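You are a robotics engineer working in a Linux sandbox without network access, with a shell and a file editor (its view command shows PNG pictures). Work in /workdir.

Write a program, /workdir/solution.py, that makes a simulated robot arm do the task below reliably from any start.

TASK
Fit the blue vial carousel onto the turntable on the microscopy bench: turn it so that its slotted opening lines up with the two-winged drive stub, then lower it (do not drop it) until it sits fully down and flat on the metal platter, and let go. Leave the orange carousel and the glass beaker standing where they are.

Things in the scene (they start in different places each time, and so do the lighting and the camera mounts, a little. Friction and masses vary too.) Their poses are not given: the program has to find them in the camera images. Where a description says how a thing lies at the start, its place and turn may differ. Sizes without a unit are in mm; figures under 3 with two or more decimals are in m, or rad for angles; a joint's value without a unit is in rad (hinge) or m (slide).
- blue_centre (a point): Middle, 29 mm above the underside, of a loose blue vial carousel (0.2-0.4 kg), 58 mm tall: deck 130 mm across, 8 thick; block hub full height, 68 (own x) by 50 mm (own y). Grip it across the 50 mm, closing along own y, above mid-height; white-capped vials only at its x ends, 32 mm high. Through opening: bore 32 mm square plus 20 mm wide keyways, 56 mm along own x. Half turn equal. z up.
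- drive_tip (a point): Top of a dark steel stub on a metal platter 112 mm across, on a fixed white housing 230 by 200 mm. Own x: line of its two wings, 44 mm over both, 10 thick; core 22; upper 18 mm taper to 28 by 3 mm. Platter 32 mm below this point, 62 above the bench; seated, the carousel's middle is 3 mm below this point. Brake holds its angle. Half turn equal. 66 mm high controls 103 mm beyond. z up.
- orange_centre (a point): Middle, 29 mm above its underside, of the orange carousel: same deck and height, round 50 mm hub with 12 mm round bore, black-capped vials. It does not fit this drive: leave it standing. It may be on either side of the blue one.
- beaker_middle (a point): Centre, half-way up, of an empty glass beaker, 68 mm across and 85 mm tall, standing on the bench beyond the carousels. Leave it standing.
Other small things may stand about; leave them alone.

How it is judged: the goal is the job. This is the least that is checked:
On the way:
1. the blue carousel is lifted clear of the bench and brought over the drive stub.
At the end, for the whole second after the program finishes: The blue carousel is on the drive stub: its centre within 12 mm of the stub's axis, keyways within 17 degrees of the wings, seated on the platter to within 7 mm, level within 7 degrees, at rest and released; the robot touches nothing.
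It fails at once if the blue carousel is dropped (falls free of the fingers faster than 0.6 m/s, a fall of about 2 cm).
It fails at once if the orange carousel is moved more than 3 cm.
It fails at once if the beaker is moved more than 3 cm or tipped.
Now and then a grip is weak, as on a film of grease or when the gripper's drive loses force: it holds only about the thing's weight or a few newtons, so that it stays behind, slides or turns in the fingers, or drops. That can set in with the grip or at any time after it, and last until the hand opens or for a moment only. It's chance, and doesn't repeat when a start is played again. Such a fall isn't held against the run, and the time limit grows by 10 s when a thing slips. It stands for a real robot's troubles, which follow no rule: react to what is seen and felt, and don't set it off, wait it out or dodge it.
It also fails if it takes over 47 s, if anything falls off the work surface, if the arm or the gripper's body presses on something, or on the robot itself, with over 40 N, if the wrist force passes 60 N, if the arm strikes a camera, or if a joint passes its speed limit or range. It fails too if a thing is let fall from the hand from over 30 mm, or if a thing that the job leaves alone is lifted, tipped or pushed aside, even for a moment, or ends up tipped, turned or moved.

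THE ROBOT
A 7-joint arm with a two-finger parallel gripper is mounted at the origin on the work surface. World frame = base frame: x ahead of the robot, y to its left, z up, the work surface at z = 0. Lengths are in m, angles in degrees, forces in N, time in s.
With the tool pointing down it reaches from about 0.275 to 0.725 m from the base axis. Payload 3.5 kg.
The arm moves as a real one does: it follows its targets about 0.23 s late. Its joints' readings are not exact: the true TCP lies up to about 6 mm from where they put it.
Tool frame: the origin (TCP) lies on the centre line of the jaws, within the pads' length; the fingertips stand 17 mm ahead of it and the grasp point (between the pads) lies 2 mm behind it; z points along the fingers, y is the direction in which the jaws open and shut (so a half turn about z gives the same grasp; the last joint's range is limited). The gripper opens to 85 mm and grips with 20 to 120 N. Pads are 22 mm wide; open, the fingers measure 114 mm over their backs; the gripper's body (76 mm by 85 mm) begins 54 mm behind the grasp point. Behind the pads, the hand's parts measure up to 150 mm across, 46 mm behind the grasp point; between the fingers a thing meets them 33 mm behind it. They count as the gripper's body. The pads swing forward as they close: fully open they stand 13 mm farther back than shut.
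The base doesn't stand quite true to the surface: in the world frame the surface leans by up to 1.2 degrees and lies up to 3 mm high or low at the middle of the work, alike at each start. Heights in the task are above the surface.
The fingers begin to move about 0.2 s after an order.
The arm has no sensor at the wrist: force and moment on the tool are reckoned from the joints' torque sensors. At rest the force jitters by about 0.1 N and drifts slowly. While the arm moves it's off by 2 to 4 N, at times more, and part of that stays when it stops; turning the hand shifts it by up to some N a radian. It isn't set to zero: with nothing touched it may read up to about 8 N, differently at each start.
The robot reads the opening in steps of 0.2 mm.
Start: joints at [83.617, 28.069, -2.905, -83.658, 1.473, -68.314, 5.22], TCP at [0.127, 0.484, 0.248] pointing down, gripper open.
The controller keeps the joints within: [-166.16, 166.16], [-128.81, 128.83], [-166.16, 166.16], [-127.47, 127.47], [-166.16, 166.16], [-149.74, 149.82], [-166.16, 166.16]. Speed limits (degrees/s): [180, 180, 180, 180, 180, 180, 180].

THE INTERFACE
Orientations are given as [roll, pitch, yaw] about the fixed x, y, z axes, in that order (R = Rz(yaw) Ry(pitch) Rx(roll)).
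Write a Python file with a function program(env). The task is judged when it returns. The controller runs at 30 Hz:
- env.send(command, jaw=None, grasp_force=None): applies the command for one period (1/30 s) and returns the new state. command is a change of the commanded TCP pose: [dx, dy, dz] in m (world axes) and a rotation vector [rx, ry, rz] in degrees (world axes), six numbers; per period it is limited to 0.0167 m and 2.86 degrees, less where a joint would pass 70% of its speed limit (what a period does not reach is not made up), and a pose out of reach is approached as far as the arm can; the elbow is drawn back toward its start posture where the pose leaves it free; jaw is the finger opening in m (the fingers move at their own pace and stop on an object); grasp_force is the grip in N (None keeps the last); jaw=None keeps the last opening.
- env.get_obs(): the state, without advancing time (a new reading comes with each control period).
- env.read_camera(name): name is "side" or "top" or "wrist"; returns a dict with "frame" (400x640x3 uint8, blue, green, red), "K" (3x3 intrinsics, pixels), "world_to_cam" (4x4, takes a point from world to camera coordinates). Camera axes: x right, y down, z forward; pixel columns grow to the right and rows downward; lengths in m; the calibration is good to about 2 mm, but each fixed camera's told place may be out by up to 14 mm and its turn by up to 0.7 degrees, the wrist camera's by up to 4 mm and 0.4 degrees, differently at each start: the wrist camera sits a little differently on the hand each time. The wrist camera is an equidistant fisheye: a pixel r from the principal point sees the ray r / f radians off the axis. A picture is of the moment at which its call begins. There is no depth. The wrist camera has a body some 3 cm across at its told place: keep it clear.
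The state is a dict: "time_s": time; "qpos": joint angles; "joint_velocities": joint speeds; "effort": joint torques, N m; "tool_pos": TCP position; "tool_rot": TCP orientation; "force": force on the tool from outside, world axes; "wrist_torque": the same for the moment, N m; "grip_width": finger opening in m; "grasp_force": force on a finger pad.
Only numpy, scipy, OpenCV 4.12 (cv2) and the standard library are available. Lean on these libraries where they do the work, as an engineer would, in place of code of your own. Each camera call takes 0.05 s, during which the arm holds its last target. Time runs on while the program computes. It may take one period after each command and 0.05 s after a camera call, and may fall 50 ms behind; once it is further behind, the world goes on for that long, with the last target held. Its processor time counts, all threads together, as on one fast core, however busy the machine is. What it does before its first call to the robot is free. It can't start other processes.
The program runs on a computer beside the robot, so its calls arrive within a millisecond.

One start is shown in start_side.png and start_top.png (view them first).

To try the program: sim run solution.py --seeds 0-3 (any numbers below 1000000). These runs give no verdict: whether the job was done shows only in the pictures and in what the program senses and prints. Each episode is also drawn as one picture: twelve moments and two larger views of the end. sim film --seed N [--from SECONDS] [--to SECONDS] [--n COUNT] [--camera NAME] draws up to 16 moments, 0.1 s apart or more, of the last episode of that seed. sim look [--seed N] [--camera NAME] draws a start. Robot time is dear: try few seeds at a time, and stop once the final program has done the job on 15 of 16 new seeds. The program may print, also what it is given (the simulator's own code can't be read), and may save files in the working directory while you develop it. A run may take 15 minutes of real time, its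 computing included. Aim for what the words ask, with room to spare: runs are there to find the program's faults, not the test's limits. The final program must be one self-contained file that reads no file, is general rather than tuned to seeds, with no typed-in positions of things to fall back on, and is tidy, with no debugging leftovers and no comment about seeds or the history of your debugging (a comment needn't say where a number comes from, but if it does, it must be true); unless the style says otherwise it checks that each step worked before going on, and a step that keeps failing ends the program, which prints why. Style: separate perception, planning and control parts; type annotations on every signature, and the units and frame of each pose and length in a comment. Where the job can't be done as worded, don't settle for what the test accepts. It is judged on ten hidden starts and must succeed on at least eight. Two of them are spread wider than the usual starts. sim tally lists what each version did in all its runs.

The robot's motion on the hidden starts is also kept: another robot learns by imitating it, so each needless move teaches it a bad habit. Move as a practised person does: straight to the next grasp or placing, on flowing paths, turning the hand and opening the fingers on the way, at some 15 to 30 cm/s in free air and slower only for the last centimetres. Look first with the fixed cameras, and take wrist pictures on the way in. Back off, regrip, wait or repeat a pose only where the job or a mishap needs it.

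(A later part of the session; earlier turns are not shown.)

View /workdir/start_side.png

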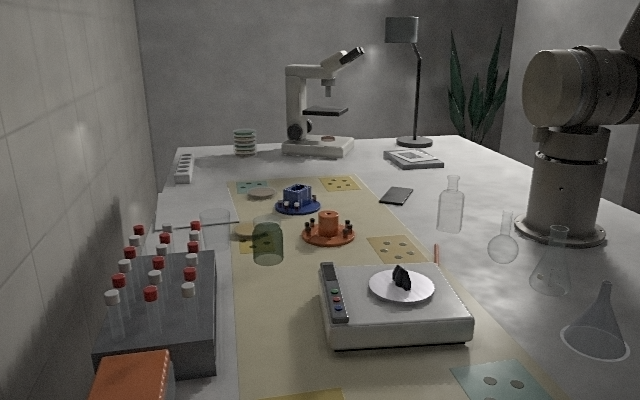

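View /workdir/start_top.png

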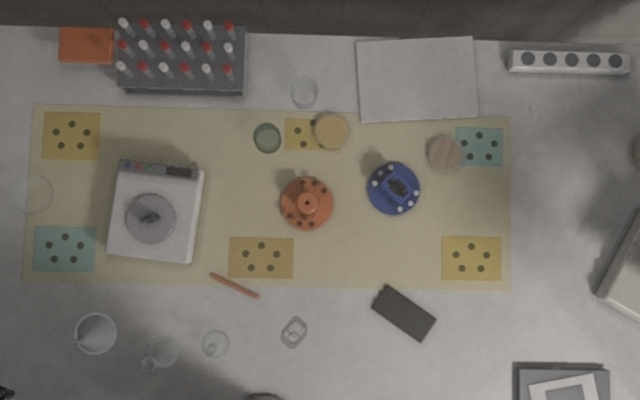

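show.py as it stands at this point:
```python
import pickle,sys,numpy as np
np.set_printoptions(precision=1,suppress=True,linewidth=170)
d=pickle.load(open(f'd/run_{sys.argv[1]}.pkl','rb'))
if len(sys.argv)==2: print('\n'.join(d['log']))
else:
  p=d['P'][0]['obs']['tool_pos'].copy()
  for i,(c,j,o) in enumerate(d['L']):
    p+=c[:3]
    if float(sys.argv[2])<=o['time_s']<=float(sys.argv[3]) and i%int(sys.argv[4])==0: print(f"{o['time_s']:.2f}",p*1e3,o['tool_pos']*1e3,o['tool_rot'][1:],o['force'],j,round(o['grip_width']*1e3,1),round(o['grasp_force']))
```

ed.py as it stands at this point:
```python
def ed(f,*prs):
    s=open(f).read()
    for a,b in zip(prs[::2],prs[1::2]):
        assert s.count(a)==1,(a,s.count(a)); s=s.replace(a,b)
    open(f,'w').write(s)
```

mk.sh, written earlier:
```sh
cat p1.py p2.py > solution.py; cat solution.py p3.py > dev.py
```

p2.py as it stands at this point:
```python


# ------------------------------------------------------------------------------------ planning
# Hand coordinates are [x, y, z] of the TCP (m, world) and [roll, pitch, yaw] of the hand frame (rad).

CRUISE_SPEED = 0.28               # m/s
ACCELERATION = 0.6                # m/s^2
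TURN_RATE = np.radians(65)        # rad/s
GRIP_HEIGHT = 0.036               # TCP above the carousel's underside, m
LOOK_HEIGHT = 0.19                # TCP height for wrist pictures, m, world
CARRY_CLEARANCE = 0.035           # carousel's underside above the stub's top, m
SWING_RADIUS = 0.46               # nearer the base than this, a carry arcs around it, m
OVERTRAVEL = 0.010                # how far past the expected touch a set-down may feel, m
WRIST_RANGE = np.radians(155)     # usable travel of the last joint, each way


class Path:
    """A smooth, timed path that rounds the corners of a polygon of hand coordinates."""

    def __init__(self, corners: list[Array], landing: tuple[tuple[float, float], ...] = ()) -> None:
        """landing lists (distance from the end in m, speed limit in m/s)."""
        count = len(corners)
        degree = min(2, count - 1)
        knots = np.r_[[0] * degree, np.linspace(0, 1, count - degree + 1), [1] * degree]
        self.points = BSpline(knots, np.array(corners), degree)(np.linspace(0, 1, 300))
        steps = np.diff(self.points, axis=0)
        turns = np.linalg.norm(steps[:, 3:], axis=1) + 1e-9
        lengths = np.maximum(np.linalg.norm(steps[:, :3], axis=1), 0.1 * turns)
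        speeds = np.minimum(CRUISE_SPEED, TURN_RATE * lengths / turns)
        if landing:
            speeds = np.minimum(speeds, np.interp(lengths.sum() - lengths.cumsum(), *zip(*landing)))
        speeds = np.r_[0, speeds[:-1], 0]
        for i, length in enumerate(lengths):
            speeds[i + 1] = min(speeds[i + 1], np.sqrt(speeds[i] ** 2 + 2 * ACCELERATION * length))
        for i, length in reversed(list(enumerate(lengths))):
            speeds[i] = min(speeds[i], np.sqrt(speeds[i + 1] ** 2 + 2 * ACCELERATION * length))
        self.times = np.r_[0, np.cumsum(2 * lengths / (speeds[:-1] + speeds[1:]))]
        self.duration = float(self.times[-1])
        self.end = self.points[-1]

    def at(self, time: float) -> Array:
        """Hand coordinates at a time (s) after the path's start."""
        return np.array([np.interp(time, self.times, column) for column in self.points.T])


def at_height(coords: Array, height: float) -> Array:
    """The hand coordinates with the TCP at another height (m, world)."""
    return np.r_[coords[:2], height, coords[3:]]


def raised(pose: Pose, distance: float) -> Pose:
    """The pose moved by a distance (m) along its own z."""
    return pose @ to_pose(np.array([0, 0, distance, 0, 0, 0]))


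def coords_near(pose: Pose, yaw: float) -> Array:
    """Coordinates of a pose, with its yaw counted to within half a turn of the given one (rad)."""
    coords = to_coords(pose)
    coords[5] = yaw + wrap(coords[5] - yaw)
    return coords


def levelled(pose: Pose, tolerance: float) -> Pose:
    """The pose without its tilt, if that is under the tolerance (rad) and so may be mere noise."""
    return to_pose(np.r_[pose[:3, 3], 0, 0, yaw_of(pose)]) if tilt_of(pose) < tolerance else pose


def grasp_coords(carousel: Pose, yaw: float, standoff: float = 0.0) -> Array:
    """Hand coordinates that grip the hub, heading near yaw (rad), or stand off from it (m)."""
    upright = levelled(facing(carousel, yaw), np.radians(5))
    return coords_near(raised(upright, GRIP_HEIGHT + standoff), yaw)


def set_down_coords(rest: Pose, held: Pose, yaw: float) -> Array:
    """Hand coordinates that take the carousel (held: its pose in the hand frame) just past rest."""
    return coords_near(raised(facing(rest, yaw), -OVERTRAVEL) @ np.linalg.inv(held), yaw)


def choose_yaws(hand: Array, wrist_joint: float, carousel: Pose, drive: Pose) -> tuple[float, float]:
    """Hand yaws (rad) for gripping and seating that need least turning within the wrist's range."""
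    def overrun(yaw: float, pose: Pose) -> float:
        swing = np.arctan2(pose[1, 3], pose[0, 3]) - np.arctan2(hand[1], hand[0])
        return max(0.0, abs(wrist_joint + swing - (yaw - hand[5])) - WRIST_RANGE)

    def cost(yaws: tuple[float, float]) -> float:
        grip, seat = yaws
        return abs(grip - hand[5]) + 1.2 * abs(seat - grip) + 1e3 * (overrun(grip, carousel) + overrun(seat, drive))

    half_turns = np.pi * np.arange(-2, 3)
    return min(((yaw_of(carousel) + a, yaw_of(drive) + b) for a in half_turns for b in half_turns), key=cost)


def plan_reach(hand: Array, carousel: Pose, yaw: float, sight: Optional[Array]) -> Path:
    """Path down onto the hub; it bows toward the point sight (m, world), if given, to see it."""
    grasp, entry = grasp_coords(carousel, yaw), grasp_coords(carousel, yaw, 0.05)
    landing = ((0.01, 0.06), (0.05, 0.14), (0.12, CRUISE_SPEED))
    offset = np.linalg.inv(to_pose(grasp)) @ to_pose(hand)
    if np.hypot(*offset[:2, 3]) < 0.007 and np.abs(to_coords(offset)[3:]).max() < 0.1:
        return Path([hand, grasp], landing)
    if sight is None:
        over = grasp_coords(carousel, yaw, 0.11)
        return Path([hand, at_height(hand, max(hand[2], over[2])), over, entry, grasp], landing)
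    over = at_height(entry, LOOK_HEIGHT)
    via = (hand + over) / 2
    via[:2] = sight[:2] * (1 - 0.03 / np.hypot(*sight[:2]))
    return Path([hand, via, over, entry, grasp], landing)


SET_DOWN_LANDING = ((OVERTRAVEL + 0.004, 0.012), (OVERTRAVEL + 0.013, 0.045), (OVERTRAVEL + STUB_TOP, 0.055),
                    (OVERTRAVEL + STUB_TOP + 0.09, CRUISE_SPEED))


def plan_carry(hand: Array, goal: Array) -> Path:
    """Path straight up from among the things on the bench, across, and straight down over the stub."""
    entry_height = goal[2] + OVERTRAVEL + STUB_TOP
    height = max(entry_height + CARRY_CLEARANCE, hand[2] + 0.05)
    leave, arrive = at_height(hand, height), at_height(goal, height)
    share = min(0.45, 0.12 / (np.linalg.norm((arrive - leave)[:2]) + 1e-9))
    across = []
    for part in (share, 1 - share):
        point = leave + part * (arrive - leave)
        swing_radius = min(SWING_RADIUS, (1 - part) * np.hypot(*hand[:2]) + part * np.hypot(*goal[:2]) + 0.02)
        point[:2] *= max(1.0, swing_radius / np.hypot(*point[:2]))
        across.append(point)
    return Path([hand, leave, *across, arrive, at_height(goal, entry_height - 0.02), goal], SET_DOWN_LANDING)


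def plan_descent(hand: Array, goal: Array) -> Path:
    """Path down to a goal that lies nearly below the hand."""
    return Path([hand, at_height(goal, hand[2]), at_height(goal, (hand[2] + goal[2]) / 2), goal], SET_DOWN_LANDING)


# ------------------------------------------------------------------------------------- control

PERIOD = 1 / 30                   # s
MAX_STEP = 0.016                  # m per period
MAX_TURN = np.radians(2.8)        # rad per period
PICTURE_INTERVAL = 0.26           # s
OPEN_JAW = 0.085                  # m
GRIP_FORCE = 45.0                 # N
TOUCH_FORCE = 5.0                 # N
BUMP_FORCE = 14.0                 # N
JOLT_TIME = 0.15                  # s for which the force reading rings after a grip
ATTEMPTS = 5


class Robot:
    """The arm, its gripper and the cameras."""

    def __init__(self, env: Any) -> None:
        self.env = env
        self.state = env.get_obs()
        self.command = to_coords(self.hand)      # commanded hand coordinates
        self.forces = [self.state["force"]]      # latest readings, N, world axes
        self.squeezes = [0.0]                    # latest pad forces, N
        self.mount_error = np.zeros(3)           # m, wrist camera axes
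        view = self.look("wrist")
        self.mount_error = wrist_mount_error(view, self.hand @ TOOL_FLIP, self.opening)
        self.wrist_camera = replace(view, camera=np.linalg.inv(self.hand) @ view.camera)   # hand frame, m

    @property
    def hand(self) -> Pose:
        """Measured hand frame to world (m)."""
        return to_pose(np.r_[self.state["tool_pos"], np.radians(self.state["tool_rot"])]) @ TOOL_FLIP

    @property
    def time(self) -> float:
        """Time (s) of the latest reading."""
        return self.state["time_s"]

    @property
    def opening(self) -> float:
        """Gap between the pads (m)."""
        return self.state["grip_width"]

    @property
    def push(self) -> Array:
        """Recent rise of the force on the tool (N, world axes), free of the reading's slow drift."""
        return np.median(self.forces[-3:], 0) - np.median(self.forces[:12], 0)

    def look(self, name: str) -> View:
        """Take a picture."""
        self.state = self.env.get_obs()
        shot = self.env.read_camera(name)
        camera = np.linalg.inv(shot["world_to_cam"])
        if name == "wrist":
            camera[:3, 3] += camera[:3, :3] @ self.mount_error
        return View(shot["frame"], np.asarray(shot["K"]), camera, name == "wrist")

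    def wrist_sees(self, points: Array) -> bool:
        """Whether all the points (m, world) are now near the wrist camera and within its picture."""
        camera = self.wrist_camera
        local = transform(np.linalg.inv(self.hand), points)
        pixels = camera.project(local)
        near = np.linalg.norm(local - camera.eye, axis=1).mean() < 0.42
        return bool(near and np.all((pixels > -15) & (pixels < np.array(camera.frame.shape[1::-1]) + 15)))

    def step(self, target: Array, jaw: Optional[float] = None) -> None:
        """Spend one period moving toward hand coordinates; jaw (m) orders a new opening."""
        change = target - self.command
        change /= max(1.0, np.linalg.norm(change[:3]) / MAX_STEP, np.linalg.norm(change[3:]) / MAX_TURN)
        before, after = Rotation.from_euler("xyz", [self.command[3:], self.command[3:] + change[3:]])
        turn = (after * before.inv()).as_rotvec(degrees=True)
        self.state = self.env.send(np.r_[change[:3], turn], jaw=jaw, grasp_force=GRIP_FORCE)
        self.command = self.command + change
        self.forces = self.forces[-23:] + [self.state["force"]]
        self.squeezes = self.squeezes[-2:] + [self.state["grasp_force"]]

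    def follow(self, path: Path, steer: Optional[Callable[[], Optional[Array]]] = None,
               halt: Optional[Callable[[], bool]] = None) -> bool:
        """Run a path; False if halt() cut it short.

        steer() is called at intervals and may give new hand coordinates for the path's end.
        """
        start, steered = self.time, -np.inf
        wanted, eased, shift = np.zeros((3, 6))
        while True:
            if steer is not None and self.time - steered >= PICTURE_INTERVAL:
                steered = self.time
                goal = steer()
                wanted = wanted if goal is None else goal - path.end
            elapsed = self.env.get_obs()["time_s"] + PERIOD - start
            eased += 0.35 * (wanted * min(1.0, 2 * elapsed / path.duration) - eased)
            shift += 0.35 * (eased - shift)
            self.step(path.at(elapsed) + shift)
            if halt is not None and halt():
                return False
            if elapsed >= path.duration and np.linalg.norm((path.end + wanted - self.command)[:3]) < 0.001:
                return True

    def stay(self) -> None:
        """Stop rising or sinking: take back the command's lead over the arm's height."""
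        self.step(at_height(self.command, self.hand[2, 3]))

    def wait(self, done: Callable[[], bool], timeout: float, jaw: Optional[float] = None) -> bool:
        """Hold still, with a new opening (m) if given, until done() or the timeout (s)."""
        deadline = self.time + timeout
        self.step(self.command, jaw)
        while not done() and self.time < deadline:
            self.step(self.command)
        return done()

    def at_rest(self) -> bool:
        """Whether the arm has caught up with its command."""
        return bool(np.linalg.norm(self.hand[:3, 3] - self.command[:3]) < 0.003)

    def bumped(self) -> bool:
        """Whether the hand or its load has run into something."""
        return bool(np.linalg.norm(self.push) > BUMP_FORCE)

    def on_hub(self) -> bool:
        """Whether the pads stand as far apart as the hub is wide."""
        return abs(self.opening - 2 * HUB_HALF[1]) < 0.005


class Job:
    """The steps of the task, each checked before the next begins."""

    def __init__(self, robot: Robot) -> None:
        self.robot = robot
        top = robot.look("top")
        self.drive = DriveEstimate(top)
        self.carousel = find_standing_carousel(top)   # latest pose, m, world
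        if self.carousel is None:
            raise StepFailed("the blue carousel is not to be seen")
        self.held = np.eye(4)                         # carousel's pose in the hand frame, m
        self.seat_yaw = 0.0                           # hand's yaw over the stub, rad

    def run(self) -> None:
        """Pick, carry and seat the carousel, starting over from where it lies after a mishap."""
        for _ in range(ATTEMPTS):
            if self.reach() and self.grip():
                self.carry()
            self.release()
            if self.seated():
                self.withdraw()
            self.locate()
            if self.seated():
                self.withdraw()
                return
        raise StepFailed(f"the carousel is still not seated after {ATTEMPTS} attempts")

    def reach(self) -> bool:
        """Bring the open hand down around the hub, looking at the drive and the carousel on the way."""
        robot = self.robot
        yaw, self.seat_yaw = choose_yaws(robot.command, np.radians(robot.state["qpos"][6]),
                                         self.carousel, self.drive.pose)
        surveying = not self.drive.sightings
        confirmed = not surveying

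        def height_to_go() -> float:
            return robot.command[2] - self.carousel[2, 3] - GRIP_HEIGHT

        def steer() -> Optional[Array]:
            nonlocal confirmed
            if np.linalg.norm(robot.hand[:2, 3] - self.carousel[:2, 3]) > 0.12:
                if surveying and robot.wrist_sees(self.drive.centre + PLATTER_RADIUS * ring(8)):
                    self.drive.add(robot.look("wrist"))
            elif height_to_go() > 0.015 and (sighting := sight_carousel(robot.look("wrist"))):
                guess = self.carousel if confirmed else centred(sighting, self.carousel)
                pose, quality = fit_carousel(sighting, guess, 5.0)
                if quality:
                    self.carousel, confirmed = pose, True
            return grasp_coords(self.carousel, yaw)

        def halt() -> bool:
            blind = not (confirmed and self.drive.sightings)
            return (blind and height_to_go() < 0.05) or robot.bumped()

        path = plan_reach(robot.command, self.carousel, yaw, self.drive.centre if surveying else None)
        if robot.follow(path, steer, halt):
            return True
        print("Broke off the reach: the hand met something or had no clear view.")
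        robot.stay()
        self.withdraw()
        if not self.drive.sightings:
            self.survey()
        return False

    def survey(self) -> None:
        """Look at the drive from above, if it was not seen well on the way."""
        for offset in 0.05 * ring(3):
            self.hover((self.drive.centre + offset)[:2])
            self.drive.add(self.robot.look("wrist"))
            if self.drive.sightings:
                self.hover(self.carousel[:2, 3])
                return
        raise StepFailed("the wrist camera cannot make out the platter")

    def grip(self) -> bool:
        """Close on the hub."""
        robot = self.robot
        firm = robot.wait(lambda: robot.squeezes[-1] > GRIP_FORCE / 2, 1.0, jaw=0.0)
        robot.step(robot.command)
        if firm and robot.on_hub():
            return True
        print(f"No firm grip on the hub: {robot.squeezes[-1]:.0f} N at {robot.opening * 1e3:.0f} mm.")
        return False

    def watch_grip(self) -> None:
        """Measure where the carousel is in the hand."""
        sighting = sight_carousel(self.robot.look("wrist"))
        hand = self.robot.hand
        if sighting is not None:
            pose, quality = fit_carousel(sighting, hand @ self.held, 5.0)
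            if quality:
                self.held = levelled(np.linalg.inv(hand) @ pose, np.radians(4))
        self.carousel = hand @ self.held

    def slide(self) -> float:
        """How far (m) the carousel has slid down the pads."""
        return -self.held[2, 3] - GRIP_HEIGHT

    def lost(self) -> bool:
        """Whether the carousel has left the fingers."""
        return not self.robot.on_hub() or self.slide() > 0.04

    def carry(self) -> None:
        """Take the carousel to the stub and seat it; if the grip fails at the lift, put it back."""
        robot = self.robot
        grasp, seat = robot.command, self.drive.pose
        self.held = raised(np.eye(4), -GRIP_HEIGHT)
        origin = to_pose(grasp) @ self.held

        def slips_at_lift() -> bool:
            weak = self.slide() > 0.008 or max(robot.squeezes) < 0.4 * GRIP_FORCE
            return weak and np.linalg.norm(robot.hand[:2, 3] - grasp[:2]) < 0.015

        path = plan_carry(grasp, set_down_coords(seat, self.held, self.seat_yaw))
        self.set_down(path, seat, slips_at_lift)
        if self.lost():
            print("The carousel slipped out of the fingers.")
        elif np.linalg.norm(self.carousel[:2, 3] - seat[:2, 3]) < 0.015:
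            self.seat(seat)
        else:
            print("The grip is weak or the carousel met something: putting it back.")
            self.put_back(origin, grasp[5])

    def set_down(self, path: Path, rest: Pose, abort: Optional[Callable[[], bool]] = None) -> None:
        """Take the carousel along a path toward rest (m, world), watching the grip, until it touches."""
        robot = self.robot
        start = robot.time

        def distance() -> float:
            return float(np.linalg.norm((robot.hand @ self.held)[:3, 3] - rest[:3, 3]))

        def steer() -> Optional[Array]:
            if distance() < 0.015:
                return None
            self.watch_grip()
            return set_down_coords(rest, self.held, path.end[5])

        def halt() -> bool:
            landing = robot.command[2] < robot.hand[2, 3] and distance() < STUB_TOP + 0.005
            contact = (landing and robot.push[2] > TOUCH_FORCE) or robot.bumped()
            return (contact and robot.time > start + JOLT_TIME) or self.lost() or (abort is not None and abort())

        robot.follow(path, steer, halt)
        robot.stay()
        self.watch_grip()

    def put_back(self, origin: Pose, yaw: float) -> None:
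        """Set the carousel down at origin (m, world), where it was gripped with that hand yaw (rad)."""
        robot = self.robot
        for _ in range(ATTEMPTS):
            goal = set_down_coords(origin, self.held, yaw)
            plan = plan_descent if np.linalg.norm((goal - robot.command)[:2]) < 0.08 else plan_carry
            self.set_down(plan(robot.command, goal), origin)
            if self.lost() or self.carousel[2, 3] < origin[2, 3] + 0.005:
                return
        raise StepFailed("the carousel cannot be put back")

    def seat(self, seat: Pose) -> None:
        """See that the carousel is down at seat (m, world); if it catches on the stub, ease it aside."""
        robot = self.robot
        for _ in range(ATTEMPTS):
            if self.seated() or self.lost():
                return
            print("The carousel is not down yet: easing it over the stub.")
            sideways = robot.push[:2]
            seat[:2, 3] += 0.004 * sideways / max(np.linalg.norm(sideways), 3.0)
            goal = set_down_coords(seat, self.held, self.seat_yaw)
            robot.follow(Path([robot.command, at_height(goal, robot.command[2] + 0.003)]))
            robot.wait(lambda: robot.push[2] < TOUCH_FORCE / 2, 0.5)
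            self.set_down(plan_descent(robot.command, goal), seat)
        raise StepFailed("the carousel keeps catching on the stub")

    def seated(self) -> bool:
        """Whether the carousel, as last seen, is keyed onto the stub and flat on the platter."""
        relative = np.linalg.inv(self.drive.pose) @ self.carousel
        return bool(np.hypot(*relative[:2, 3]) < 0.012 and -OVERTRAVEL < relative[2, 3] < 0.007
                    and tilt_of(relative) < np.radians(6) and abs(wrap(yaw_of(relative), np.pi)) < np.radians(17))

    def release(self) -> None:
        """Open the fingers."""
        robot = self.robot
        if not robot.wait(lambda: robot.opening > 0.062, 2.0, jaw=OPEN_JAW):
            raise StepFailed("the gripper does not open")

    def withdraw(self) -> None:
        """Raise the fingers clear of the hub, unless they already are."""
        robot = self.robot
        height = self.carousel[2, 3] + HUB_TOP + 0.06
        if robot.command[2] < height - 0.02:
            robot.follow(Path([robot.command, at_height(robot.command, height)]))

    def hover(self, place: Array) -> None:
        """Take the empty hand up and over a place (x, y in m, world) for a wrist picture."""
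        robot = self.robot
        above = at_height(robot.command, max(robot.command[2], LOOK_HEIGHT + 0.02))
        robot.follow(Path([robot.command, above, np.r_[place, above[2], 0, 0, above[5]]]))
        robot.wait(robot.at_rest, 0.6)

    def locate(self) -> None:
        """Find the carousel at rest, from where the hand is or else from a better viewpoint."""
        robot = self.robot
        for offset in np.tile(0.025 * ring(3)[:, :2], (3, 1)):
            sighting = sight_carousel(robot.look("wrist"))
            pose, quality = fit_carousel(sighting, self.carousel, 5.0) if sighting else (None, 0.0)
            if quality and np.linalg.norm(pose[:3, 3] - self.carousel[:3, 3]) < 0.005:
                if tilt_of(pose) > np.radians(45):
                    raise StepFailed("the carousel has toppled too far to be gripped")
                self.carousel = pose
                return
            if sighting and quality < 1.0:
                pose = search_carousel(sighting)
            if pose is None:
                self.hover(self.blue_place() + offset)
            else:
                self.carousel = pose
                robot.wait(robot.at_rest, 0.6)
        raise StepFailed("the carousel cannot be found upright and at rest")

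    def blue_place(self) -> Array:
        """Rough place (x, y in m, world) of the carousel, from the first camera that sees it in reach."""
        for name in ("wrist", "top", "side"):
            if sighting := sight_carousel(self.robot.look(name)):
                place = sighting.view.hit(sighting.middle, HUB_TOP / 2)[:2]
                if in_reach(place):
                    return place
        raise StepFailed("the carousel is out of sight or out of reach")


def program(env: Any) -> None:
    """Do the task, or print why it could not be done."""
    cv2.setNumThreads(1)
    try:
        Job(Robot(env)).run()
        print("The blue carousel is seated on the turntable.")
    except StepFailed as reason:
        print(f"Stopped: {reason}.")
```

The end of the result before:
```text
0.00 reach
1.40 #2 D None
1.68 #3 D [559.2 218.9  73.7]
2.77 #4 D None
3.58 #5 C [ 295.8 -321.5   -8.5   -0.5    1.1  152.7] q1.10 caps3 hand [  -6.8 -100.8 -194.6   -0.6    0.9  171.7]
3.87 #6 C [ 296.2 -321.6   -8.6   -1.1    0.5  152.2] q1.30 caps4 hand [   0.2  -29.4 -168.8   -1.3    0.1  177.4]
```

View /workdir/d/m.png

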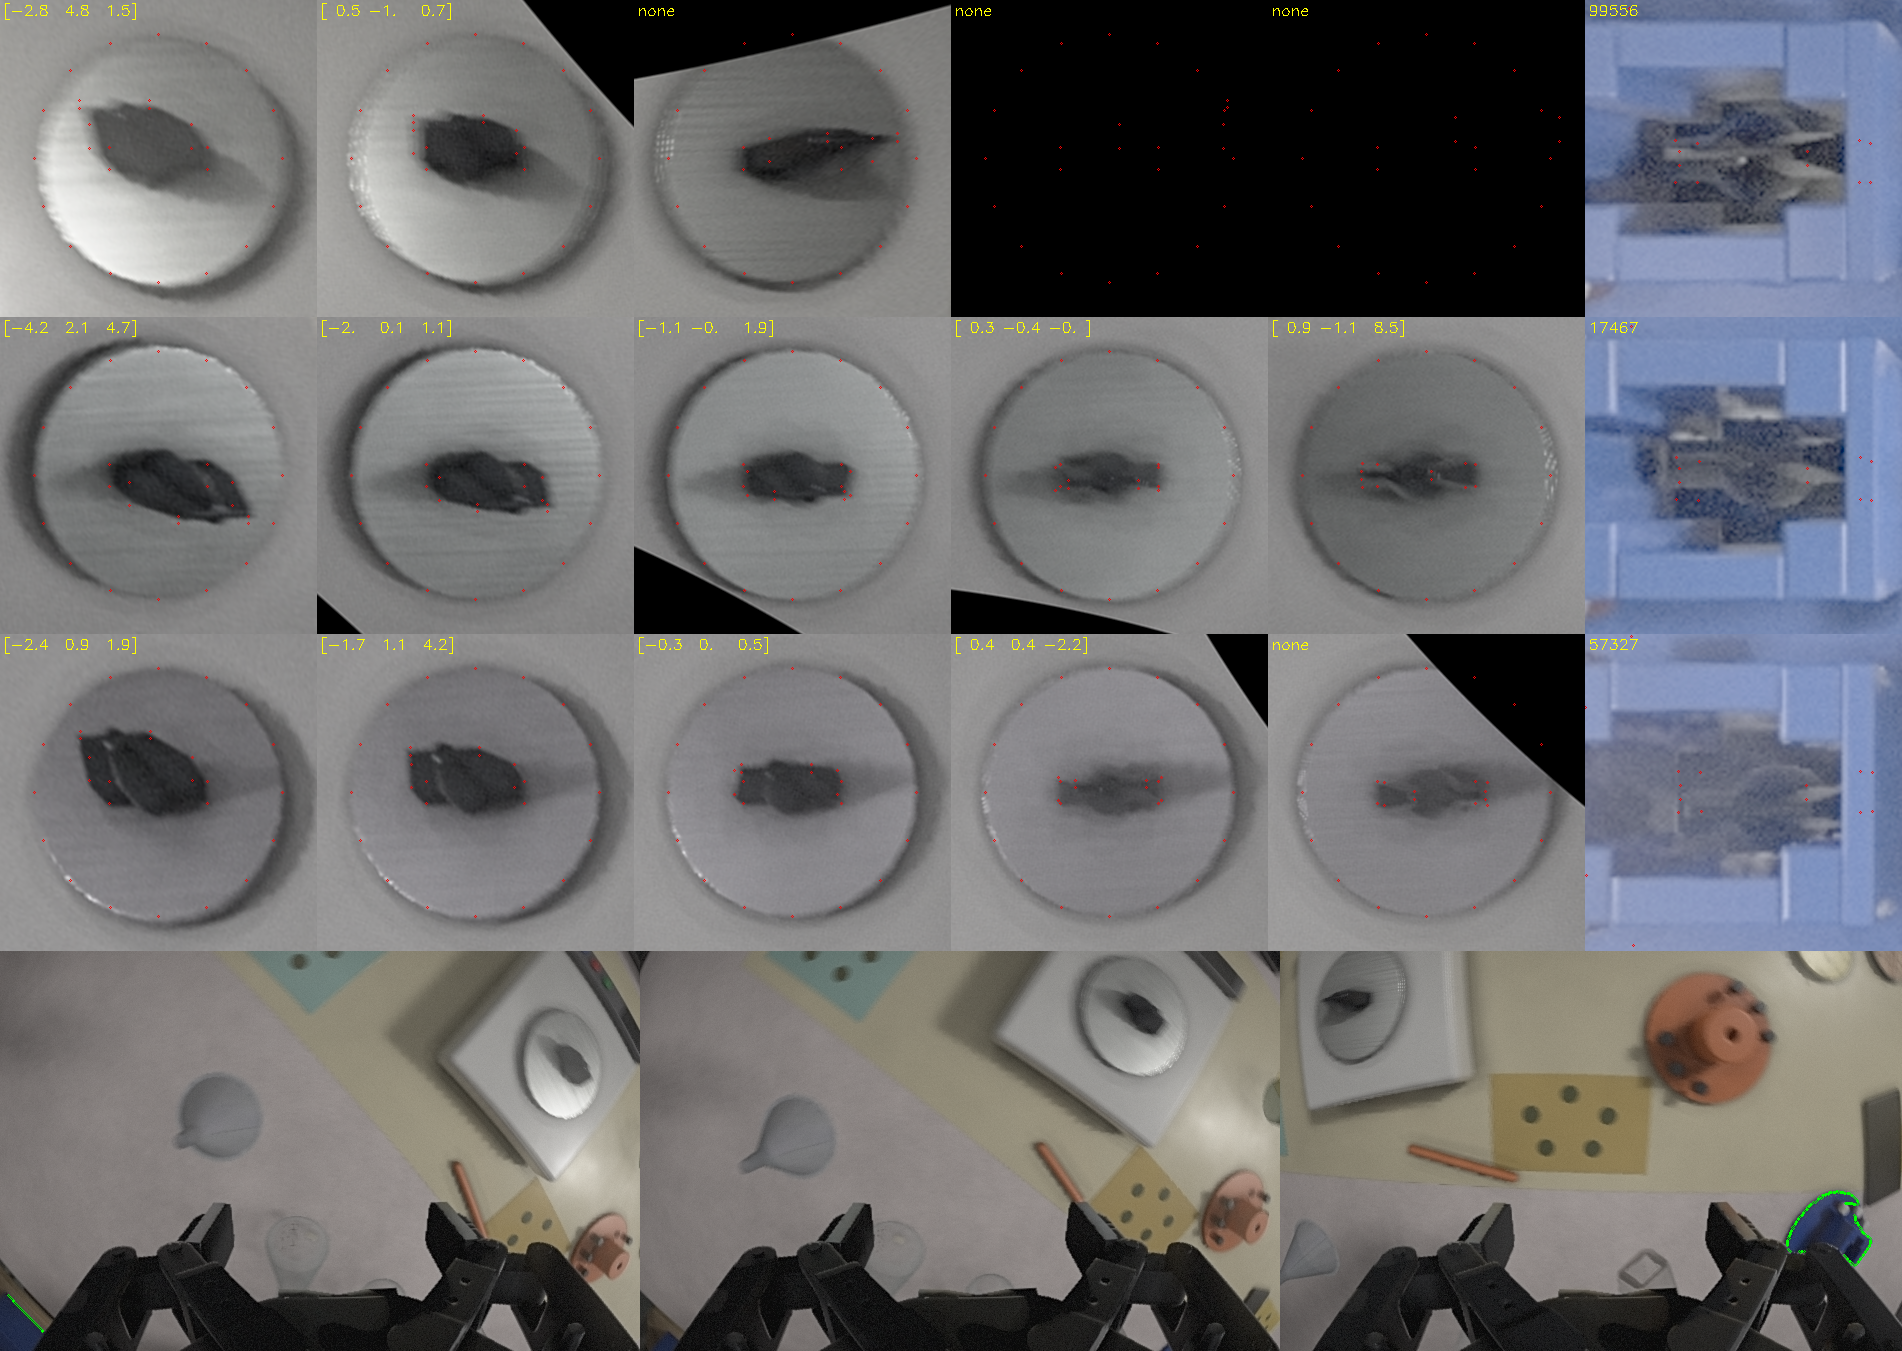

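```bash
cd /workdir; python3 show.py 99556 | sed -n 5,11p; python3 - <<'E'
from ed import ed
ed('p2.py','''    via[:2] = sight[:2] * (1 - 0.03 / np.hypot(*sight[:2]))
''','''    passing = sight[:2] * (1 - SIGHT_DISTANCE / np.hypot(*sight[:2]))
    # Where the spline comes nearest its second corner, it weighs the first three as 1 : 6 : 2.
    via[:2] = (9 * passing - hand[:2] - 2 * over[:2]) / 6
''',"# Where the spline comes nearest its second corner,","# Where the spline's second corner pulls most,",
"CARRY_CLEARANCE = ","SIGHT_DISTANCE = 0.095            # the TCP passes this far on the base's side of the stub, m\nCARRY_CLEARANCE = ",
"not self.robot.on_hub() or self.slide() > 0.04","not self.robot.on_hub() or (self.slide() > 0.04 and self.robot.squeezes[-1] < 2.0)",
"@ pose, np.radians(4))","@ pose, np.radians(3))",
"SET_DOWN_LANDING = (","# (distance from the path's end in m, speed limit in m/s)\nSET_DOWN_LANDING = (",
'''        robot.stay()
        self.withdraw()
''','''        robot.stay()
        self.withdraw()
''')
E
sh mk.sh; for s in 143 9; do sim run dev.py --seeds $s; done
```

```text
3.58 #5 C [ 295.8 -321.5   -8.5   -0.5    1.1  152.7] q1.10 caps3 hand [  -6.8 -100.8 -194.6   -0.6    0.9  171.7]
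3.87 #6 C [ 296.2 -321.6   -8.6   -1.1    0.5  152.2] q1.30 caps4 hand [   0.2  -29.4 -168.8   -1.3    0.1  177.4]
4.15 #7 C [ 296.9 -319.6   -7.6   -0.8    0.8  153.2] q1.26 caps3 hand [  -2.2    1.2 -108.5   -1.     0.6 -179.3]
4.70 grip
5.20 carry
5.20 #8 C [ 297.2 -319.1   -5.3   -0.3   -0.5  -26.9] q1.25 caps4 hand [ -1.3   0.9 -34.2  -0.2  -0.4  -0. ]
5.48 #9 C [ 296.5 -318.4   -3.2    0.1    0.1  -26.2] q1.15 caps3 hand [ -1.3   0.7 -34.2   0.2  -0.    0.7]
seed 143: ran (14.04 s, 0.09 s of it while the program computed)
  peaks (forces smoothed over 0.04 s; joint_speed as a share of its limit): {'wrist_N': 39.05, 'joint_speed': 0.37}
  printed:
    The grip is weak or the carousel met something: putting it back.
    The blue carousel is seated on the turntable.
    id 99556  reach@0.0 d-dddd-ccc grip@4.9  carry@5.4 cc put_back@5.6 c release@6.1  locate@6.4 c reach@6.4  grip@6.5  carry@7.0 ccccccccccccccc seat@11.5  release@11.5  withdraw@11.9  locate@12.6 c withdraw@12.6 
    drive [561.1 216.9  67.6   0.    0.   89.5] rel [  0.2  -1.6  -0.7   0.9   0.6 179.1]
seed 143 drawn, picture: /workdir/pics/film_19_143.png
1 run
seed 9: ran (15.82 s, 0.05 s of it while the program computed)
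  peaks (forces smoothed over 0.04 s; joint_speed as a share of its limit): {'wrist_N': 26.78, 'joint_speed': 0.34}
  printed:
    The grip is weak or the carousel met something: putting it back.
    The grip is weak or the carousel met something: putting it back.
    The blue carousel is seated on the turntable.
    id 66999  reach@0.0 dddddddccc grip@4.6  carry@5.1 ccc put_back@5.6 c release@5.8  locate@6.5 c reach@6.5 cc grip@7.1  carry@7.6 cc put_back@7.8 c release@8.3  locate@8.7 c reach@8.7  grip@8.7  carry@9.2 ccccccccccccc seat@13.3  release@13.3  withdraw@13.7  locate@14.4 c withdraw@14.4 
    drive [555.4 205.4  65.    0.    0.  -78. ] rel [ 0.3  2.1  1.2  1.3 -0.3  1.2]
seed 9 drawn, picture: /workdir/pics/film_20_9.png
1 run
```

```bash
cd /workdir; python3 show.py 99556 5.25 6.45 1; python3 show.py 99556 | sed -n 10,20p; python3 show.py 66999 5.0 6.5 1;  python3 show.py 66999 7.5 8.5 1; python3 show.py 66999 | sed -n 12,32p
```

```text
5.26 [ 296.9 -319.5   29. ] [ 298.2 -320.    30. ] [ -0.1 -26.4] [ 1.  -1.2 -4. ] None 63.9 0
5.29 [ 296.9 -319.5   29. ] [ 298.1 -319.9   29.7] [ -0.  -26.4] [ 0.8 -0.7 -4. ] None 59.1 0
5.33 [ 296.9 -319.5   29. ] [ 298.  -319.9   29.5] [ -0.  -26.4] [ 1.  -1.1 -4.5] None 54.1 0
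5.36 [ 296.9 -319.5   29. ] [ 297.9 -320.    29.5] [ -0.  -26.4] [ 3.2  0.4 38.1] None 49.8 41
5.39 [ 296.9 -319.5   29. ] [ 298.2 -320.4   29.8] [ -0.1 -26.4] [ 1.9 -1.9 -1.2] None 49.6 46
5.47 [ 296.9 -319.5   32.1] [ 298.2 -320.4   29.6] [ -0.  -26.5] [ 1.9 -0.1 12.7] None 49.6 49
5.51 [ 296.9 -319.5   33.3] [ 298.2 -320.4   29.6] [ -0.  -26.5] [ 1.1 -0.2 16.7] None 49.6 50
5.54 [ 296.9 -319.5   35.9] [ 298.2 -320.4   29.6] [ -0.  -26.5] [ 2.1 -0.1 11.3] None 49.6 49
5.58 [ 297.  -319.5   39.1] [ 298.2 -320.4   29.7] [ -0.  -26.5] [ 1.8 -0.8  5.1] None 49.6 48
5.61 [ 297.  -319.5   29.7] [ 298.2 -320.3   29.9] [ -0.  -26.5] [ 1.6 -1.5 -7.7] None 49.6 47
5.69 [ 297.5 -320.1   29.4] [ 297.6 -319.8   31.8] [  0.  -26.4] [ 0.5 -1.2 -6.7] None 49.6 47
5.72 [ 297.7 -320.3   29.1] [ 297.9 -320.1   32.4] [ -0.  -26.4] [ 1.  -1.6 -6.9] None 49.6 47
5.76 [ 297.8 -320.5   28.8] [ 297.9 -319.9   32.1] [  0.  -26.4] [ 1.1 -1.5 -7.3] None 49.6 47
5.79 [ 297.8 -320.6   28.4] [ 297.7 -319.5   31.5] [  0.1 -26.4] [ 0.4 -0.9 -7.5] None 49.6 47
5.83 [ 297.9 -320.6   28. ] [ 298.  -319.6   31.3] [  0.  -26.4] [ 1.  -0.5 -7.4] None 49.6 47
5.86 [ 297.9 -320.7   27.6] [ 298.6 -320.1   31.3] [ -0.1 -26.4] [ 1.9 -1.7 -6.8] None 49.6 47
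5.89 [ 297.9 -320.7   27.2] [ 298.9 -320.5   31. ] [ -0.1 -26.3] [ 1.9 -2.  -6.3] None 49.6 47
5.92 [ 298.  -320.7   26.8] [ 298.9 -320.5   30.5] [ -0.1 -26.3] [ 1.4 -1.5 -6.7] None 49.6 47
5.96 [ 298.  -320.7   26.4] [ 298.8 -320.6   29.9] [ -0.1 -26.3] [ 1.  -1.2 -7. ] None 49.6 47
5.99 [ 298.  -320.7   26. ] [ 298.9 -320.7   29.7] [ -0.  -26.3] [0.4 1.1 8.1] None 49.6 49
6.03 [ 298.  -320.7   25.6] [ 299.  -320.9   29.6] [ -0.1 -26.3] [ 0.8  1.6 11. ] None 49.6 50
6.06 [ 298.  -320.7   29.6] [ 299.  -320.9   29.6] [ -0.  -26.3] [-1.   4.5 24.8] None 49.6 51
6.14 [ 298.  -320.7   29.6] [ 299.  -321.2   29.5] [ -0.1 -26.3] [ 0.3  6.  32.9] 0.085 49.6 52
6.17 [ 298.  -320.7   29.6] [ 299.  -321.2   29.5] [ -0.  -26.3] [ 0.1  6.4 35.6] None 49.6 53
6.21 [ 298.  -320.7   29.6] [ 299.  -321.2   29.5] [ -0.  -26.3] [ 0.2  6.  32.7] None 49.6 53
6.24 [ 298.  -320.7   29.6] [ 299.1 -321.4   29.6] [ -0.  -26.2] [ 0.4  3.  24.7] None 49.6 52
6.28 [ 298.  -320.7   29.6] [ 299.1 -321.5   29.6] [ -0.  -26.2] [ 0.8  2.9 21.9] None 49.6 52
6.31 [ 298.  -320.7   29.6] [ 299.1 -321.4   29.6] [ -0.  -26.2] [ 0.6  1.9 16.8] None 49.6 51
6.34 [ 298.  -320.7   29.6] [ 299.1 -321.4   29.2] [ -0.  -26.2] [ 1.3 -1.2 -4.1] None 53.1 0
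6.38 [ 298.  -320.7   29.6] [ 298.8 -321.    28.7] [  0.  -26.2] [ 2.2 -1.2 -5.1] None 57.8 0
6.41 [ 298.  -320.7   29.6] [ 298.5 -320.8   28.7] [  0.1 -26.2] [ 1.9 -1.2 -4.9] None 62.6 0
4.19 #10 C [ 296.8 -320.4   -8.9   -0.2    1.   153.4] q1.19 caps3 hand [  -2.1  -12.4 -148.7   -0.5    0.5 -179.9]
4.47 #11 C [ 296.9 -319.5   -7.    -0.8    0.7  153.6] q1.38 caps3 hand [  -2.7    2.   -90.4   -1.     0.5 -178.8]
4.89 grip
5.39 carry
5.39 #12 C [ 297.2 -319.2   -5.2    0.7   -0.1  -26.5] q1.14 caps3 hand [ -1.5   0.7 -35.    0.8  -0.   -0.1]
5.61 #13 C [ 297.1 -319.2   -5.2    0.7    0.1  -26.6] q1.14 caps3 hand [ -1.4   0.6 -35.1   0.9   0.1  -0.2]
5.61 put_back
6.06 #14 C [ 298.  -319.5   -5.5    0.1    0.6  -26.2] q1.14 caps3 hand [ -1.5   0.9 -35.1   0.2   0.6   0.1]
6.06 release
6.41 locate
6.41 #15 C [ 298.3 -320.7   -5.5    0.3    0.2  -26.8] q1.13 caps3 hand [ -0.2   0.1 -34.2   0.4   0.1  -0.6]
5.02 [ 470.1 -280.    33.1] [ 470.7 -280.2   32.8] [  0.1 -29.3] [-7.1 -3.8 -0.7] None 59.1 0
5.05 [ 470.1 -280.    33.1] [ 470.6 -280.1   32.5] [  0.1 -29.3] [-7.2 -3.6 -1.5] None 54.1 0
5.08 [ 470.1 -280.    33.1] [ 470.4 -280.3   32.6] [  0.1 -29.3] [-9.3 -1.8 29.2] None 49.8 41
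5.12 [ 470.1 -280.    33.1] [ 471.1 -280.6   33.2] [ -0.  -29.3] [-4.2 -3.9 -4.5] None 49.6 47
5.20 [ 470.1 -280.    36.1] [ 471.  -280.5   33. ] [  0.  -29.3] [-6.7 -3.6 -4.9] None 49.6 47
5.23 [ 470.1 -280.    37.4] [ 470.8 -280.3   32.9] [  0.  -29.4] [-7.5 -4.6  1.7] None 49.6 48
5.27 [ 470.1 -280.    40. ] [ 471.  -280.1   33. ] [  0.  -29.4] [-6.9 -2.1 -0.9] None 49.6 47
5.30 [ 470.1 -279.9   43.2] [ 470.9 -280.    33.2] [  0.  -29.3] [-7.6 -4.3 -5.2] None 49.6 46
5.33 [ 470.1 -279.8   47.2] [ 470.8 -279.8   33.4] [  0.1 -29.3] [-7.3 -3.3 -6. ] None 49.8 30
5.37 [ 470.2 -279.7   51.8] [ 470.9 -279.9   34.3] [  0.  -29.3] [-6.4 -3.5 -5.4] None 49.8 22
5.40 [ 470.2 -279.5   57.1] [ 470.8 -279.9   35.9] [  0.1 -29.3] [-5.9 -3.2 -5.9] None 49.8 19
5.48 [ 470.4 -278.5   73.1] [ 470.4 -279.7   42.2] [  0.1 -29.3] [-6.7 -4.2 -6.4] None 49.8 15
5.52 [ 470.5 -277.8   81. ] [ 470.4 -279.7   45.4] [  0.1 -29.4] [-7.  -4.4 -5.7] None 49.8 14
5.55 [ 470.7 -276.8   89.3] [ 470.3 -279.8   48.9] [  0.1 -29.4] [-6.1 -5.  -5.2] None 49.8 12
5.58 [ 470.7 -276.8   73.3] [ 469.6 -279.4   52.6] [  0.2 -29.4] [-7.2 -3.1 -5.4] None 49.8 11
5.67 [ 470.1 -278.4   72.4] [ 469.7 -279.5   66.3] [  0.1 -29.6] [-7.1 -4.  -4. ] None 49.3 17
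5.70 [ 469.8 -279.1   70.9] [ 471.6 -280.    71. ] [ -0.2 -29.6] [-6.5 -3.6 -3.6] None 48.5 17
5.73 [ 469.7 -279.5   69.4] [ 473.2 -279.8   73.4] [ -0.4 -29.6] [-4.3 -4.1 -2.7] None 43.3 0
5.77 [ 469.7 -279.5   73.4] [ 473.3 -279.5   73.9] [ -0.4 -29.5] [-5.  -2.9 -3.6] None 38.2 0
5.85 [ 469.7 -279.5   73.4] [ 473.9 -279.6   74.3] [ -0.4 -29.4] [-4.8 -2.5  4.8] 0.085 24.9 4
5.88 [ 469.7 -279.5   73.4] [ 474.2 -279.    74.3] [ -0.4 -29.3] [-4.9  3.8 20.1] None 19.6 13
5.92 [ 469.7 -279.5   73.4] [ 474.6 -279.    74.5] [ -0.4 -29.3] [-3.6  0.4 12.2] None 14.1 8
5.95 [ 469.7 -279.5   73.4] [ 474.4 -278.9   74.5] [ -0.4 -29.2] [-4.6  0.9  9.6] None 8.8 7
5.98 [ 469.7 -279.5   73.4] [ 474.  -279.2   74.4] [ -0.3 -29.2] [-5.5 -1.3  2.4] None 3.5 3
6.02 [ 469.7 -279.5   73.4] [ 473.4 -279.6   74.3] [ -0.3 -29.2] [-5.2 -0.8  5.4] None 0.3 5
6.05 [ 469.7 -279.5   73.4] [ 472.8 -280.5   74.4] [ -0.3 -29.2] [-7.7 -5.8  1.3] None 4.0 2
6.08 [ 469.7 -279.5   73.4] [ 472.1 -281.1   74.6] [ -0.2 -29.3] [-8.4 -5.7  3.1] None 8.8 3
6.12 [ 469.7 -279.5   73.4] [ 471.7 -281.6   74.6] [ -0.2 -29.3] [-8.2 -5.9  2.9] None 13.6 3
6.15 [ 469.7 -279.5   73.4] [ 471.5 -281.6   74.6] [ -0.2 -29.3] [-8.  -5.5  1.3] None 18.6 2
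6.18 [ 469.7 -279.5   73.4] [ 471.5 -281.2   74.4] [ -0.2 -29.3] [-7.7 -4.8 -0.9] None 23.7 1
6.22 [ 469.7 -279.5   73.4] [ 471.5 -280.7   74.2] [ -0.1 -29.3] [-6.5 -4.3 -2.4] None 28.7 1
6.25 [ 469.7 -279.5   73.4] [ 471.5 -280.1   73.9] [ -0.1 -29.3] [-5.9 -3.8 -3.5] None 33.7 0
6.28 [ 469.7 -279.5   73.4] [ 471.4 -279.5   73.6] [ -0.  -29.2] [-6.2 -4.1 -3.7] None 38.7 0
6.32 [ 469.7 -279.5   73.4] [ 471.3 -279.2   73.4] [ -0.  -29.2] [-6.4 -4.6 -3.6] None 43.7 0
6.35 [ 469.7 -279.5   73.4] [ 471.1 -279.2   73.4] [  0.  -29.2] [-6.6 -4.7 -3.5] None 48.6 0
6.38 [ 469.7 -279.5   73.4] [ 470.9 -279.2   73.4] [  0.  -29.2] [-6.5 -4.6 -3.7] None 53.5 0
6.42 [ 469.7 -279.5   73.4] [ 470.7 -279.4   73.5] [  0.  -29.2] [-6.5 -4.7 -3.5] None 58.4 0
6.45 [ 469.7 -279.5   73.4] [ 470.6 -279.5   73.6] [  0.  -29.2] [-6.3 -4.5 -3.9] None 63.2 0
7.50 [ 468.1 -283.5   33.7] [ 469.3 -283.9   34.5] [ -0.  -28.5] [-6.7 -3.4 -3. ] None 63.4 0
7.53 [ 468.1 -283.5   33.7] [ 469.2 -283.9   34.4] [ -0.  -28.5] [-6.7 -3.2 -2.8] None 58.6 0
7.57 [ 468.1 -283.5   33.7] [ 469.2 -283.8   34.2] [ -0.  -28.5] [-6.6 -3.2 -2.7] None 53.6 0
7.60 [ 468.1 -283.5   33.7] [ 469.  -284.1   34.4] [ -0.  -28.4] [-10.2  -0.5  17.2] None 49.6 43
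7.63 [ 468.1 -283.5   33.7] [ 469.7 -284.4   34.8] [ -0.1 -28.5] [-5.4 -4.1 -5.1] None 49.5 47
7.72 [ 468.1 -283.5   36.7] [ 469.6 -284.5   34.5] [ -0.1 -28.5] [-6.8 -2.9 10.1] None 49.6 51
7.75 [ 468.1 -283.5   37.9] [ 469.6 -284.6   34.5] [ -0.1 -28.5] [-8.1 -2.9 15.6] None 49.6 52
7.78 [ 468.1 -283.5   40.6] [ 469.6 -284.6   34.5] [ -0.1 -28.5] [-7.2 -2.2 12.1] None 49.6 51
7.82 [ 468.1 -283.5   43.9] [ 469.6 -284.5   34.5] [ -0.1 -28.5] [-7.6 -3.  10.4] None 49.6 51
7.85 [ 468.1 -283.5   34.5] [ 469.6 -284.5   34.7] [ -0.1 -28.5] [-6.1 -4.2 -0.4] None 49.6 48
7.93 [ 468.7 -284.1   34.3] [ 468.5 -283.3   35.6] [  0.1 -28.5] [-7.1 -2.7 -7.3] None 49.5 47
7.97 [ 468.9 -284.3   34.1] [ 468.9 -283.4   36.2] [  0.  -28.5] [-5.8 -3.5 -6.4] None 49.5 47
8.00 [ 469.  -284.5   33.8] [ 469.  -283.5   36.2] [  0.  -28.5] [-5.8 -3.6 -6.6] None 49.5 47
8.03 [ 469.1 -284.6   33.4] [ 468.6 -283.3   35.7] [  0.1 -28.5] [-6.8 -3.8 -7.9] None 49.5 47
8.07 [ 469.2 -284.7   33. ] [ 468.3 -283.3   35.4] [  0.2 -28.5] [-7.3 -3.6 -8.1] None 49.5 47
8.10 [ 469.2 -284.7   32.6] [ 468.7 -283.6   35.5] [  0.1 -28.6] [-7.  -4.1 -7.8] None 49.5 47
8.13 [ 469.3 -284.7   32.2] [ 469.3 -284.1   35.6] [  0.  -28.6] [-6.7 -4.  -6.9] None 49.5 47
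8.17 [ 469.3 -284.7   31.8] [ 469.4 -284.3   35.3] [ -0.  -28.6] [-7.2 -3.6 -6.4] None 49.5 47
8.20 [ 469.3 -284.7   31.4] [ 469.1 -284.3   34.7] [  0.  -28.6] [-8.3 -3.3 -7. ] None 49.5 47
8.23 [ 469.3 -284.7   31. ] [ 469.2 -284.5   34.6] [  0.  -28.6] [-9.9 -0.7  4. ] None 49.6 49
8.27 [ 469.3 -284.7   30.6] [ 469.4 -284.7   34.5] [  0.  -28.6] [-9.9 -1.5  7.5] None 49.6 50
8.30 [ 469.3 -284.7   34.5] [ 469.5 -284.8   34.4] [  0.  -28.6] [-12.    0.4  16.7] None 49.6 53
8.38 [ 469.3 -284.7   34.5] [ 469.7 -285.1   34.4] [ -0.  -28.6] [-12.8   1.2  20.2] 0.085 49.6 54
8.42 [ 469.3 -284.7   34.5] [ 469.8 -285.1   34.4] [ -0.  -28.6] [-13.5   1.5  22.5] None 49.6 54
8.45 [ 469.3 -284.7   34.5] [ 469.8 -285.2   34.4] [ -0.  -28.6] [-13.1   1.2  21.8] None 49.6 54
8.48 [ 469.3 -284.7   34.5] [ 469.9 -285.2   34.4] [ -0.  -28.6] [-13.3   1.3  22.8] None 49.6 54
4.62 grip
5.12 carry
5.12 #12 C [ 470.7 -279.8   -1.6    0.5   -1.   -29.5] q1.11 caps3 hand [ -0.8   0.6 -34.8   0.6  -1.   -0.2]
5.40 #13 C [ 470.  -279.6   -1.2    0.2   -0.9  -29.2] q1.21 caps4 hand [ -0.8  -0.1 -37.1   0.3  -0.9   0.1]
5.58 #14 C [ 470.  -279.7   -1.2    0.5   -0.1  -29.5] q1.36 caps4 hand [  0.6   0.1 -53.8   0.6  -0.2  -0.1]
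5.58 put_back
5.77 #15 C [ 469.9 -280.9   -1.9    1.4   -0.8  -29.7] q1.40 caps5 hand [ -2.9  -2.8 -75.8   1.5  -0.4  -0.1]
5.77 release
6.45 locate
6.45 #16 C [ 468.  -283.4   -2.2    0.5   -1.   -27.7] q1.37 caps3 hand [ -0.3  -4.6 -75.8   0.6  -1.1   1.5]
6.45 reach
6.45 #17 C [ 468.  -283.5   -2.3    1.    -1.2  -28.4] q1.35 caps4 hand [ -0.1  -4.6 -75.9   1.1  -1.3   0.9]
6.72 #18 C [ 468.1 -283.5   -2.3    0.9   -1.2  -28.5] q1.40 caps3 hand [ -1.6  -4.3 -75.2   1.   -1.    0.8]
7.13 grip
7.63 carry
7.63 #19 C [ 468.4 -283.5   -1.7    1.6   -0.6  -28.1] q1.13 caps3 hand [ -1.6   0.3 -36.5   1.7  -0.5   0.4]
7.85 #20 C [ 468.4 -283.3   -1.9    0.8   -0.2  -28.3] q1.11 caps3 hand [ -1.6   0.5 -36.6   0.9  -0.1   0.2]
7.85 put_back
8.30 #21 C [ 468.3 -283.4   -2.1    0.6   -0.5  -28.8] q1.05 caps3 hand [ -1.6   0.8 -36.5   0.7  -0.5  -0.2]
8.30 release
8.65 locate
```

```bash
cd /workdir; python3 - <<'E'
from ed import ed
ed('p2.py',"JOLT_TIME = 0.15                  # s for which the force reading rings after a grip","JOLT_TIME = 0.45                  # s after a grip in which the pads may still press the load down",
'''        robot = self.robot
        start = robot.time

''','''        robot = self.robot

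''',"(contact and robot.time > start + JOLT_TIME) or self.lost() or (abort is not None and abort())","(contact and lifted) or self.lost() or (abort is not None and abort())",
"            landing = robot","            lifted = robot.time > self.grip_time + JOLT_TIME\n            landing = robot",
"        self.seat_yaw = 0.0  ","        self.grip_time = 0.0                          # s\n        self.seat_yaw = 0.0  ",
'''jaw=0.0)
        robot.step(robot.command)
''','''jaw=CLOSED_JAW)
        robot.step(robot.command)
        self.grip_time = robot.time
''',"GRIP_FORCE = 45","CLOSED_JAW = 0.038                # m; not shut, so that pads which slip off stay out of the bore\nGRIP_FORCE = 45",
"self.squeezes[-2:] +","self.squeezes[-1:] +","< 0.4 * GRIP_FORCE","< 0.6 * GRIP_FORCE",
'''        self.step(at_height(self.command, self.hand[2, 3]))''','''        target = at_height(self.command, self.hand[2, 3])
        for _ in range(1 + int(abs(target[2] - self.command[2]) / MAX_STEP)):
            self.step(target)''',
"np.median(self.forces[-3:], 0) - ","self.forces[-1] - ",
"(OVERTRAVEL + 0.004, 0.012)","(OVERTRAVEL + 0.004, 0.010)")
import pickle,glob,numpy as np
for f in sorted(glob.glob('d/run_*')):
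  d=pickle.load(open(f,'rb'));F=np.array([o['force'] for c,j,o in d['L']]);Z=np.array([o['tool_pos'] for c,j,o in d['L']]);G=np.array([o['grasp_force'] for c,j,o in d['L']])
  P=np.array([F[i]-np.median(F[max(0,i-23):i+1][:12],0) for i in range(len(F))]);h=Z-d['car'][:3,3]-[0,0,.037]
  land=(np.linalg.norm(h,axis=1)<.037)&(h[:,2]>.002)&(G>20);free=Z[:,2]>.11
  print(f,P[land,2].max().round(1),np.linalg.norm(P[free],axis=1).max().round(1),G[free&(G>1)].min().round())
E
sh mk.sh; for s in 143 9; do sim run dev.py --seeds $s; done; python3 show.py 66999 5 5.6 1
```

```text
d/run_17467.pkl 1.4 12.8 47.0
d/run_32252.pkl 1.3 17.4 48.0
d/run_3425.pkl 6.2 10.6 47.0
d/run_4079.pkl 1.7 10.2 47.0
d/run_44383.pkl 2.2 15.0 48.0
d/run_55616.pkl 1.3 15.3 48.0
d/run_57327.pkl 1.8 11.4 48.0
d/run_66999.pkl 2.0 10.6 48.0
d/run_68276.pkl 2.4 11.4 47.0
d/run_68281.pkl 1.5 11.7 47.0
d/run_71883.pkl 2.1 11.8 47.0
d/run_71912.pkl 1.2 9.0 48.0
d/run_99556.pkl 1.5 5.8 47.0
seed 143: ran (12.68 s, 0.07 s of it while the program computed)
  peaks (forces smoothed over 0.04 s; joint_speed as a share of its limit): {'wrist_N': 18.96, 'joint_speed': 0.37}
  printed:
    The blue carousel is seated on the turntable.
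    id 99556  reach@0.0 d-dddd-ccc grip@4.9  carry@5.4 ccccccccccccccc seat@10.2  release@10.2  withdraw@10.5  locate@11.3 c withdraw@11.3 
    drive [561.5 217.1  67.8   0.    0.   89.4] rel [   0.3   -1.3   -0.9    1.2    0.7 -178.8]
seed 143 drawn, picture: /workdir/pics/film_21_143.png
1 run
seed 9: ran (11.51 s, 0.06 s of it while the program computed)
  peaks (forces smoothed over 0.04 s; joint_speed as a share of its limit): {'wrist_N': 9.85, 'joint_speed': 0.34}
  printed:
    The blue carousel is seated on the turntable.
    id 66999  reach@0.0 dddddddccc grip@4.6  carry@5.1 ccccccccccccc seat@9.0  release@9.0  withdraw@9.3  locate@10.1 c withdraw@10.1 
    drive [555.3 205.6  65.    0.    0.  -78. ] rel [0.7 1.3 1.5 1.1 0.2 0.5]
seed 9 drawn, picture: /workdir/pics/film_22_9.png
1 run
5.03 [ 470.1 -280.    33. ] [ 470.6 -280.2   32.6] [  0.1 -29.5] [-7.  -3.9 -0.8] None 54.1 0
5.06 [ 470.1 -280.    33. ] [ 470.4 -280.4   32.6] [  0.1 -29.5] [-9.4 -1.4 32.2] None 49.8 40
5.09 [ 470.1 -280.    33. ] [ 471.1 -280.7   33.1] [ -0.  -29.5] [-3.8 -3.8 -4.3] None 49.6 47
5.17 [ 470.1 -280.    36. ] [ 471.  -280.6   33. ] [  0.  -29.5] [-6.8 -3.4 -3.6] None 49.6 47
5.21 [ 470.1 -280.    37.3] [ 470.9 -280.6   32.9] [  0.  -29.5] [-7.7 -4.4  2.7] None 49.6 49
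5.24 [ 470.1 -280.    39.9] [ 470.9 -280.6   33. ] [  0.  -29.5] [-6.3 -4.1 -2.1] None 49.6 48
5.28 [ 470.1 -280.    43.1] [ 470.7 -280.3   33. ] [  0.  -29.5] [-7.6 -3.6 -5.2] None 49.6 47
5.31 [ 470.1 -279.9   47.1] [ 470.6 -280.    33.2] [  0.1 -29.5] [-7.7 -3.3 -6.8] None 49.6 47
5.34 [ 470.1 -279.8   51.7] [ 470.7 -279.8   34. ] [  0.1 -29.5] [-7.  -3.5 -7.3] None 49.6 47
5.38 [ 470.2 -279.6   57. ] [ 470.6 -279.7   35.5] [  0.1 -29.5] [-6.5 -3.7 -7.7] None 49.6 47
5.46 [ 470.3 -278.6   73. ] [ 470.2 -279.6   41.7] [  0.1 -29.5] [-6.3 -4.3 -8.2] None 49.6 47
5.49 [ 470.5 -277.8   80.8] [ 470.1 -279.7   45. ] [  0.1 -29.5] [-7.3 -4.1 -8.5] None 49.6 47
5.53 [ 470.6 -276.8   89. ] [ 470.1 -279.7   48.5] [  0.1 -29.6] [-6.4 -5.3 -8.5] None 49.6 47
5.56 [ 470.9 -275.5   97.9] [ 469.5 -279.3   52.2] [  0.2 -29.6] [-6.8 -4.  -8.7] None 49.6 47
5.59 [ 471.2 -273.8  107. ] [ 468.8 -278.7   57. ] [  0.3 -29.7] [-8.2 -2.  -8.9] None 49.6 47
```

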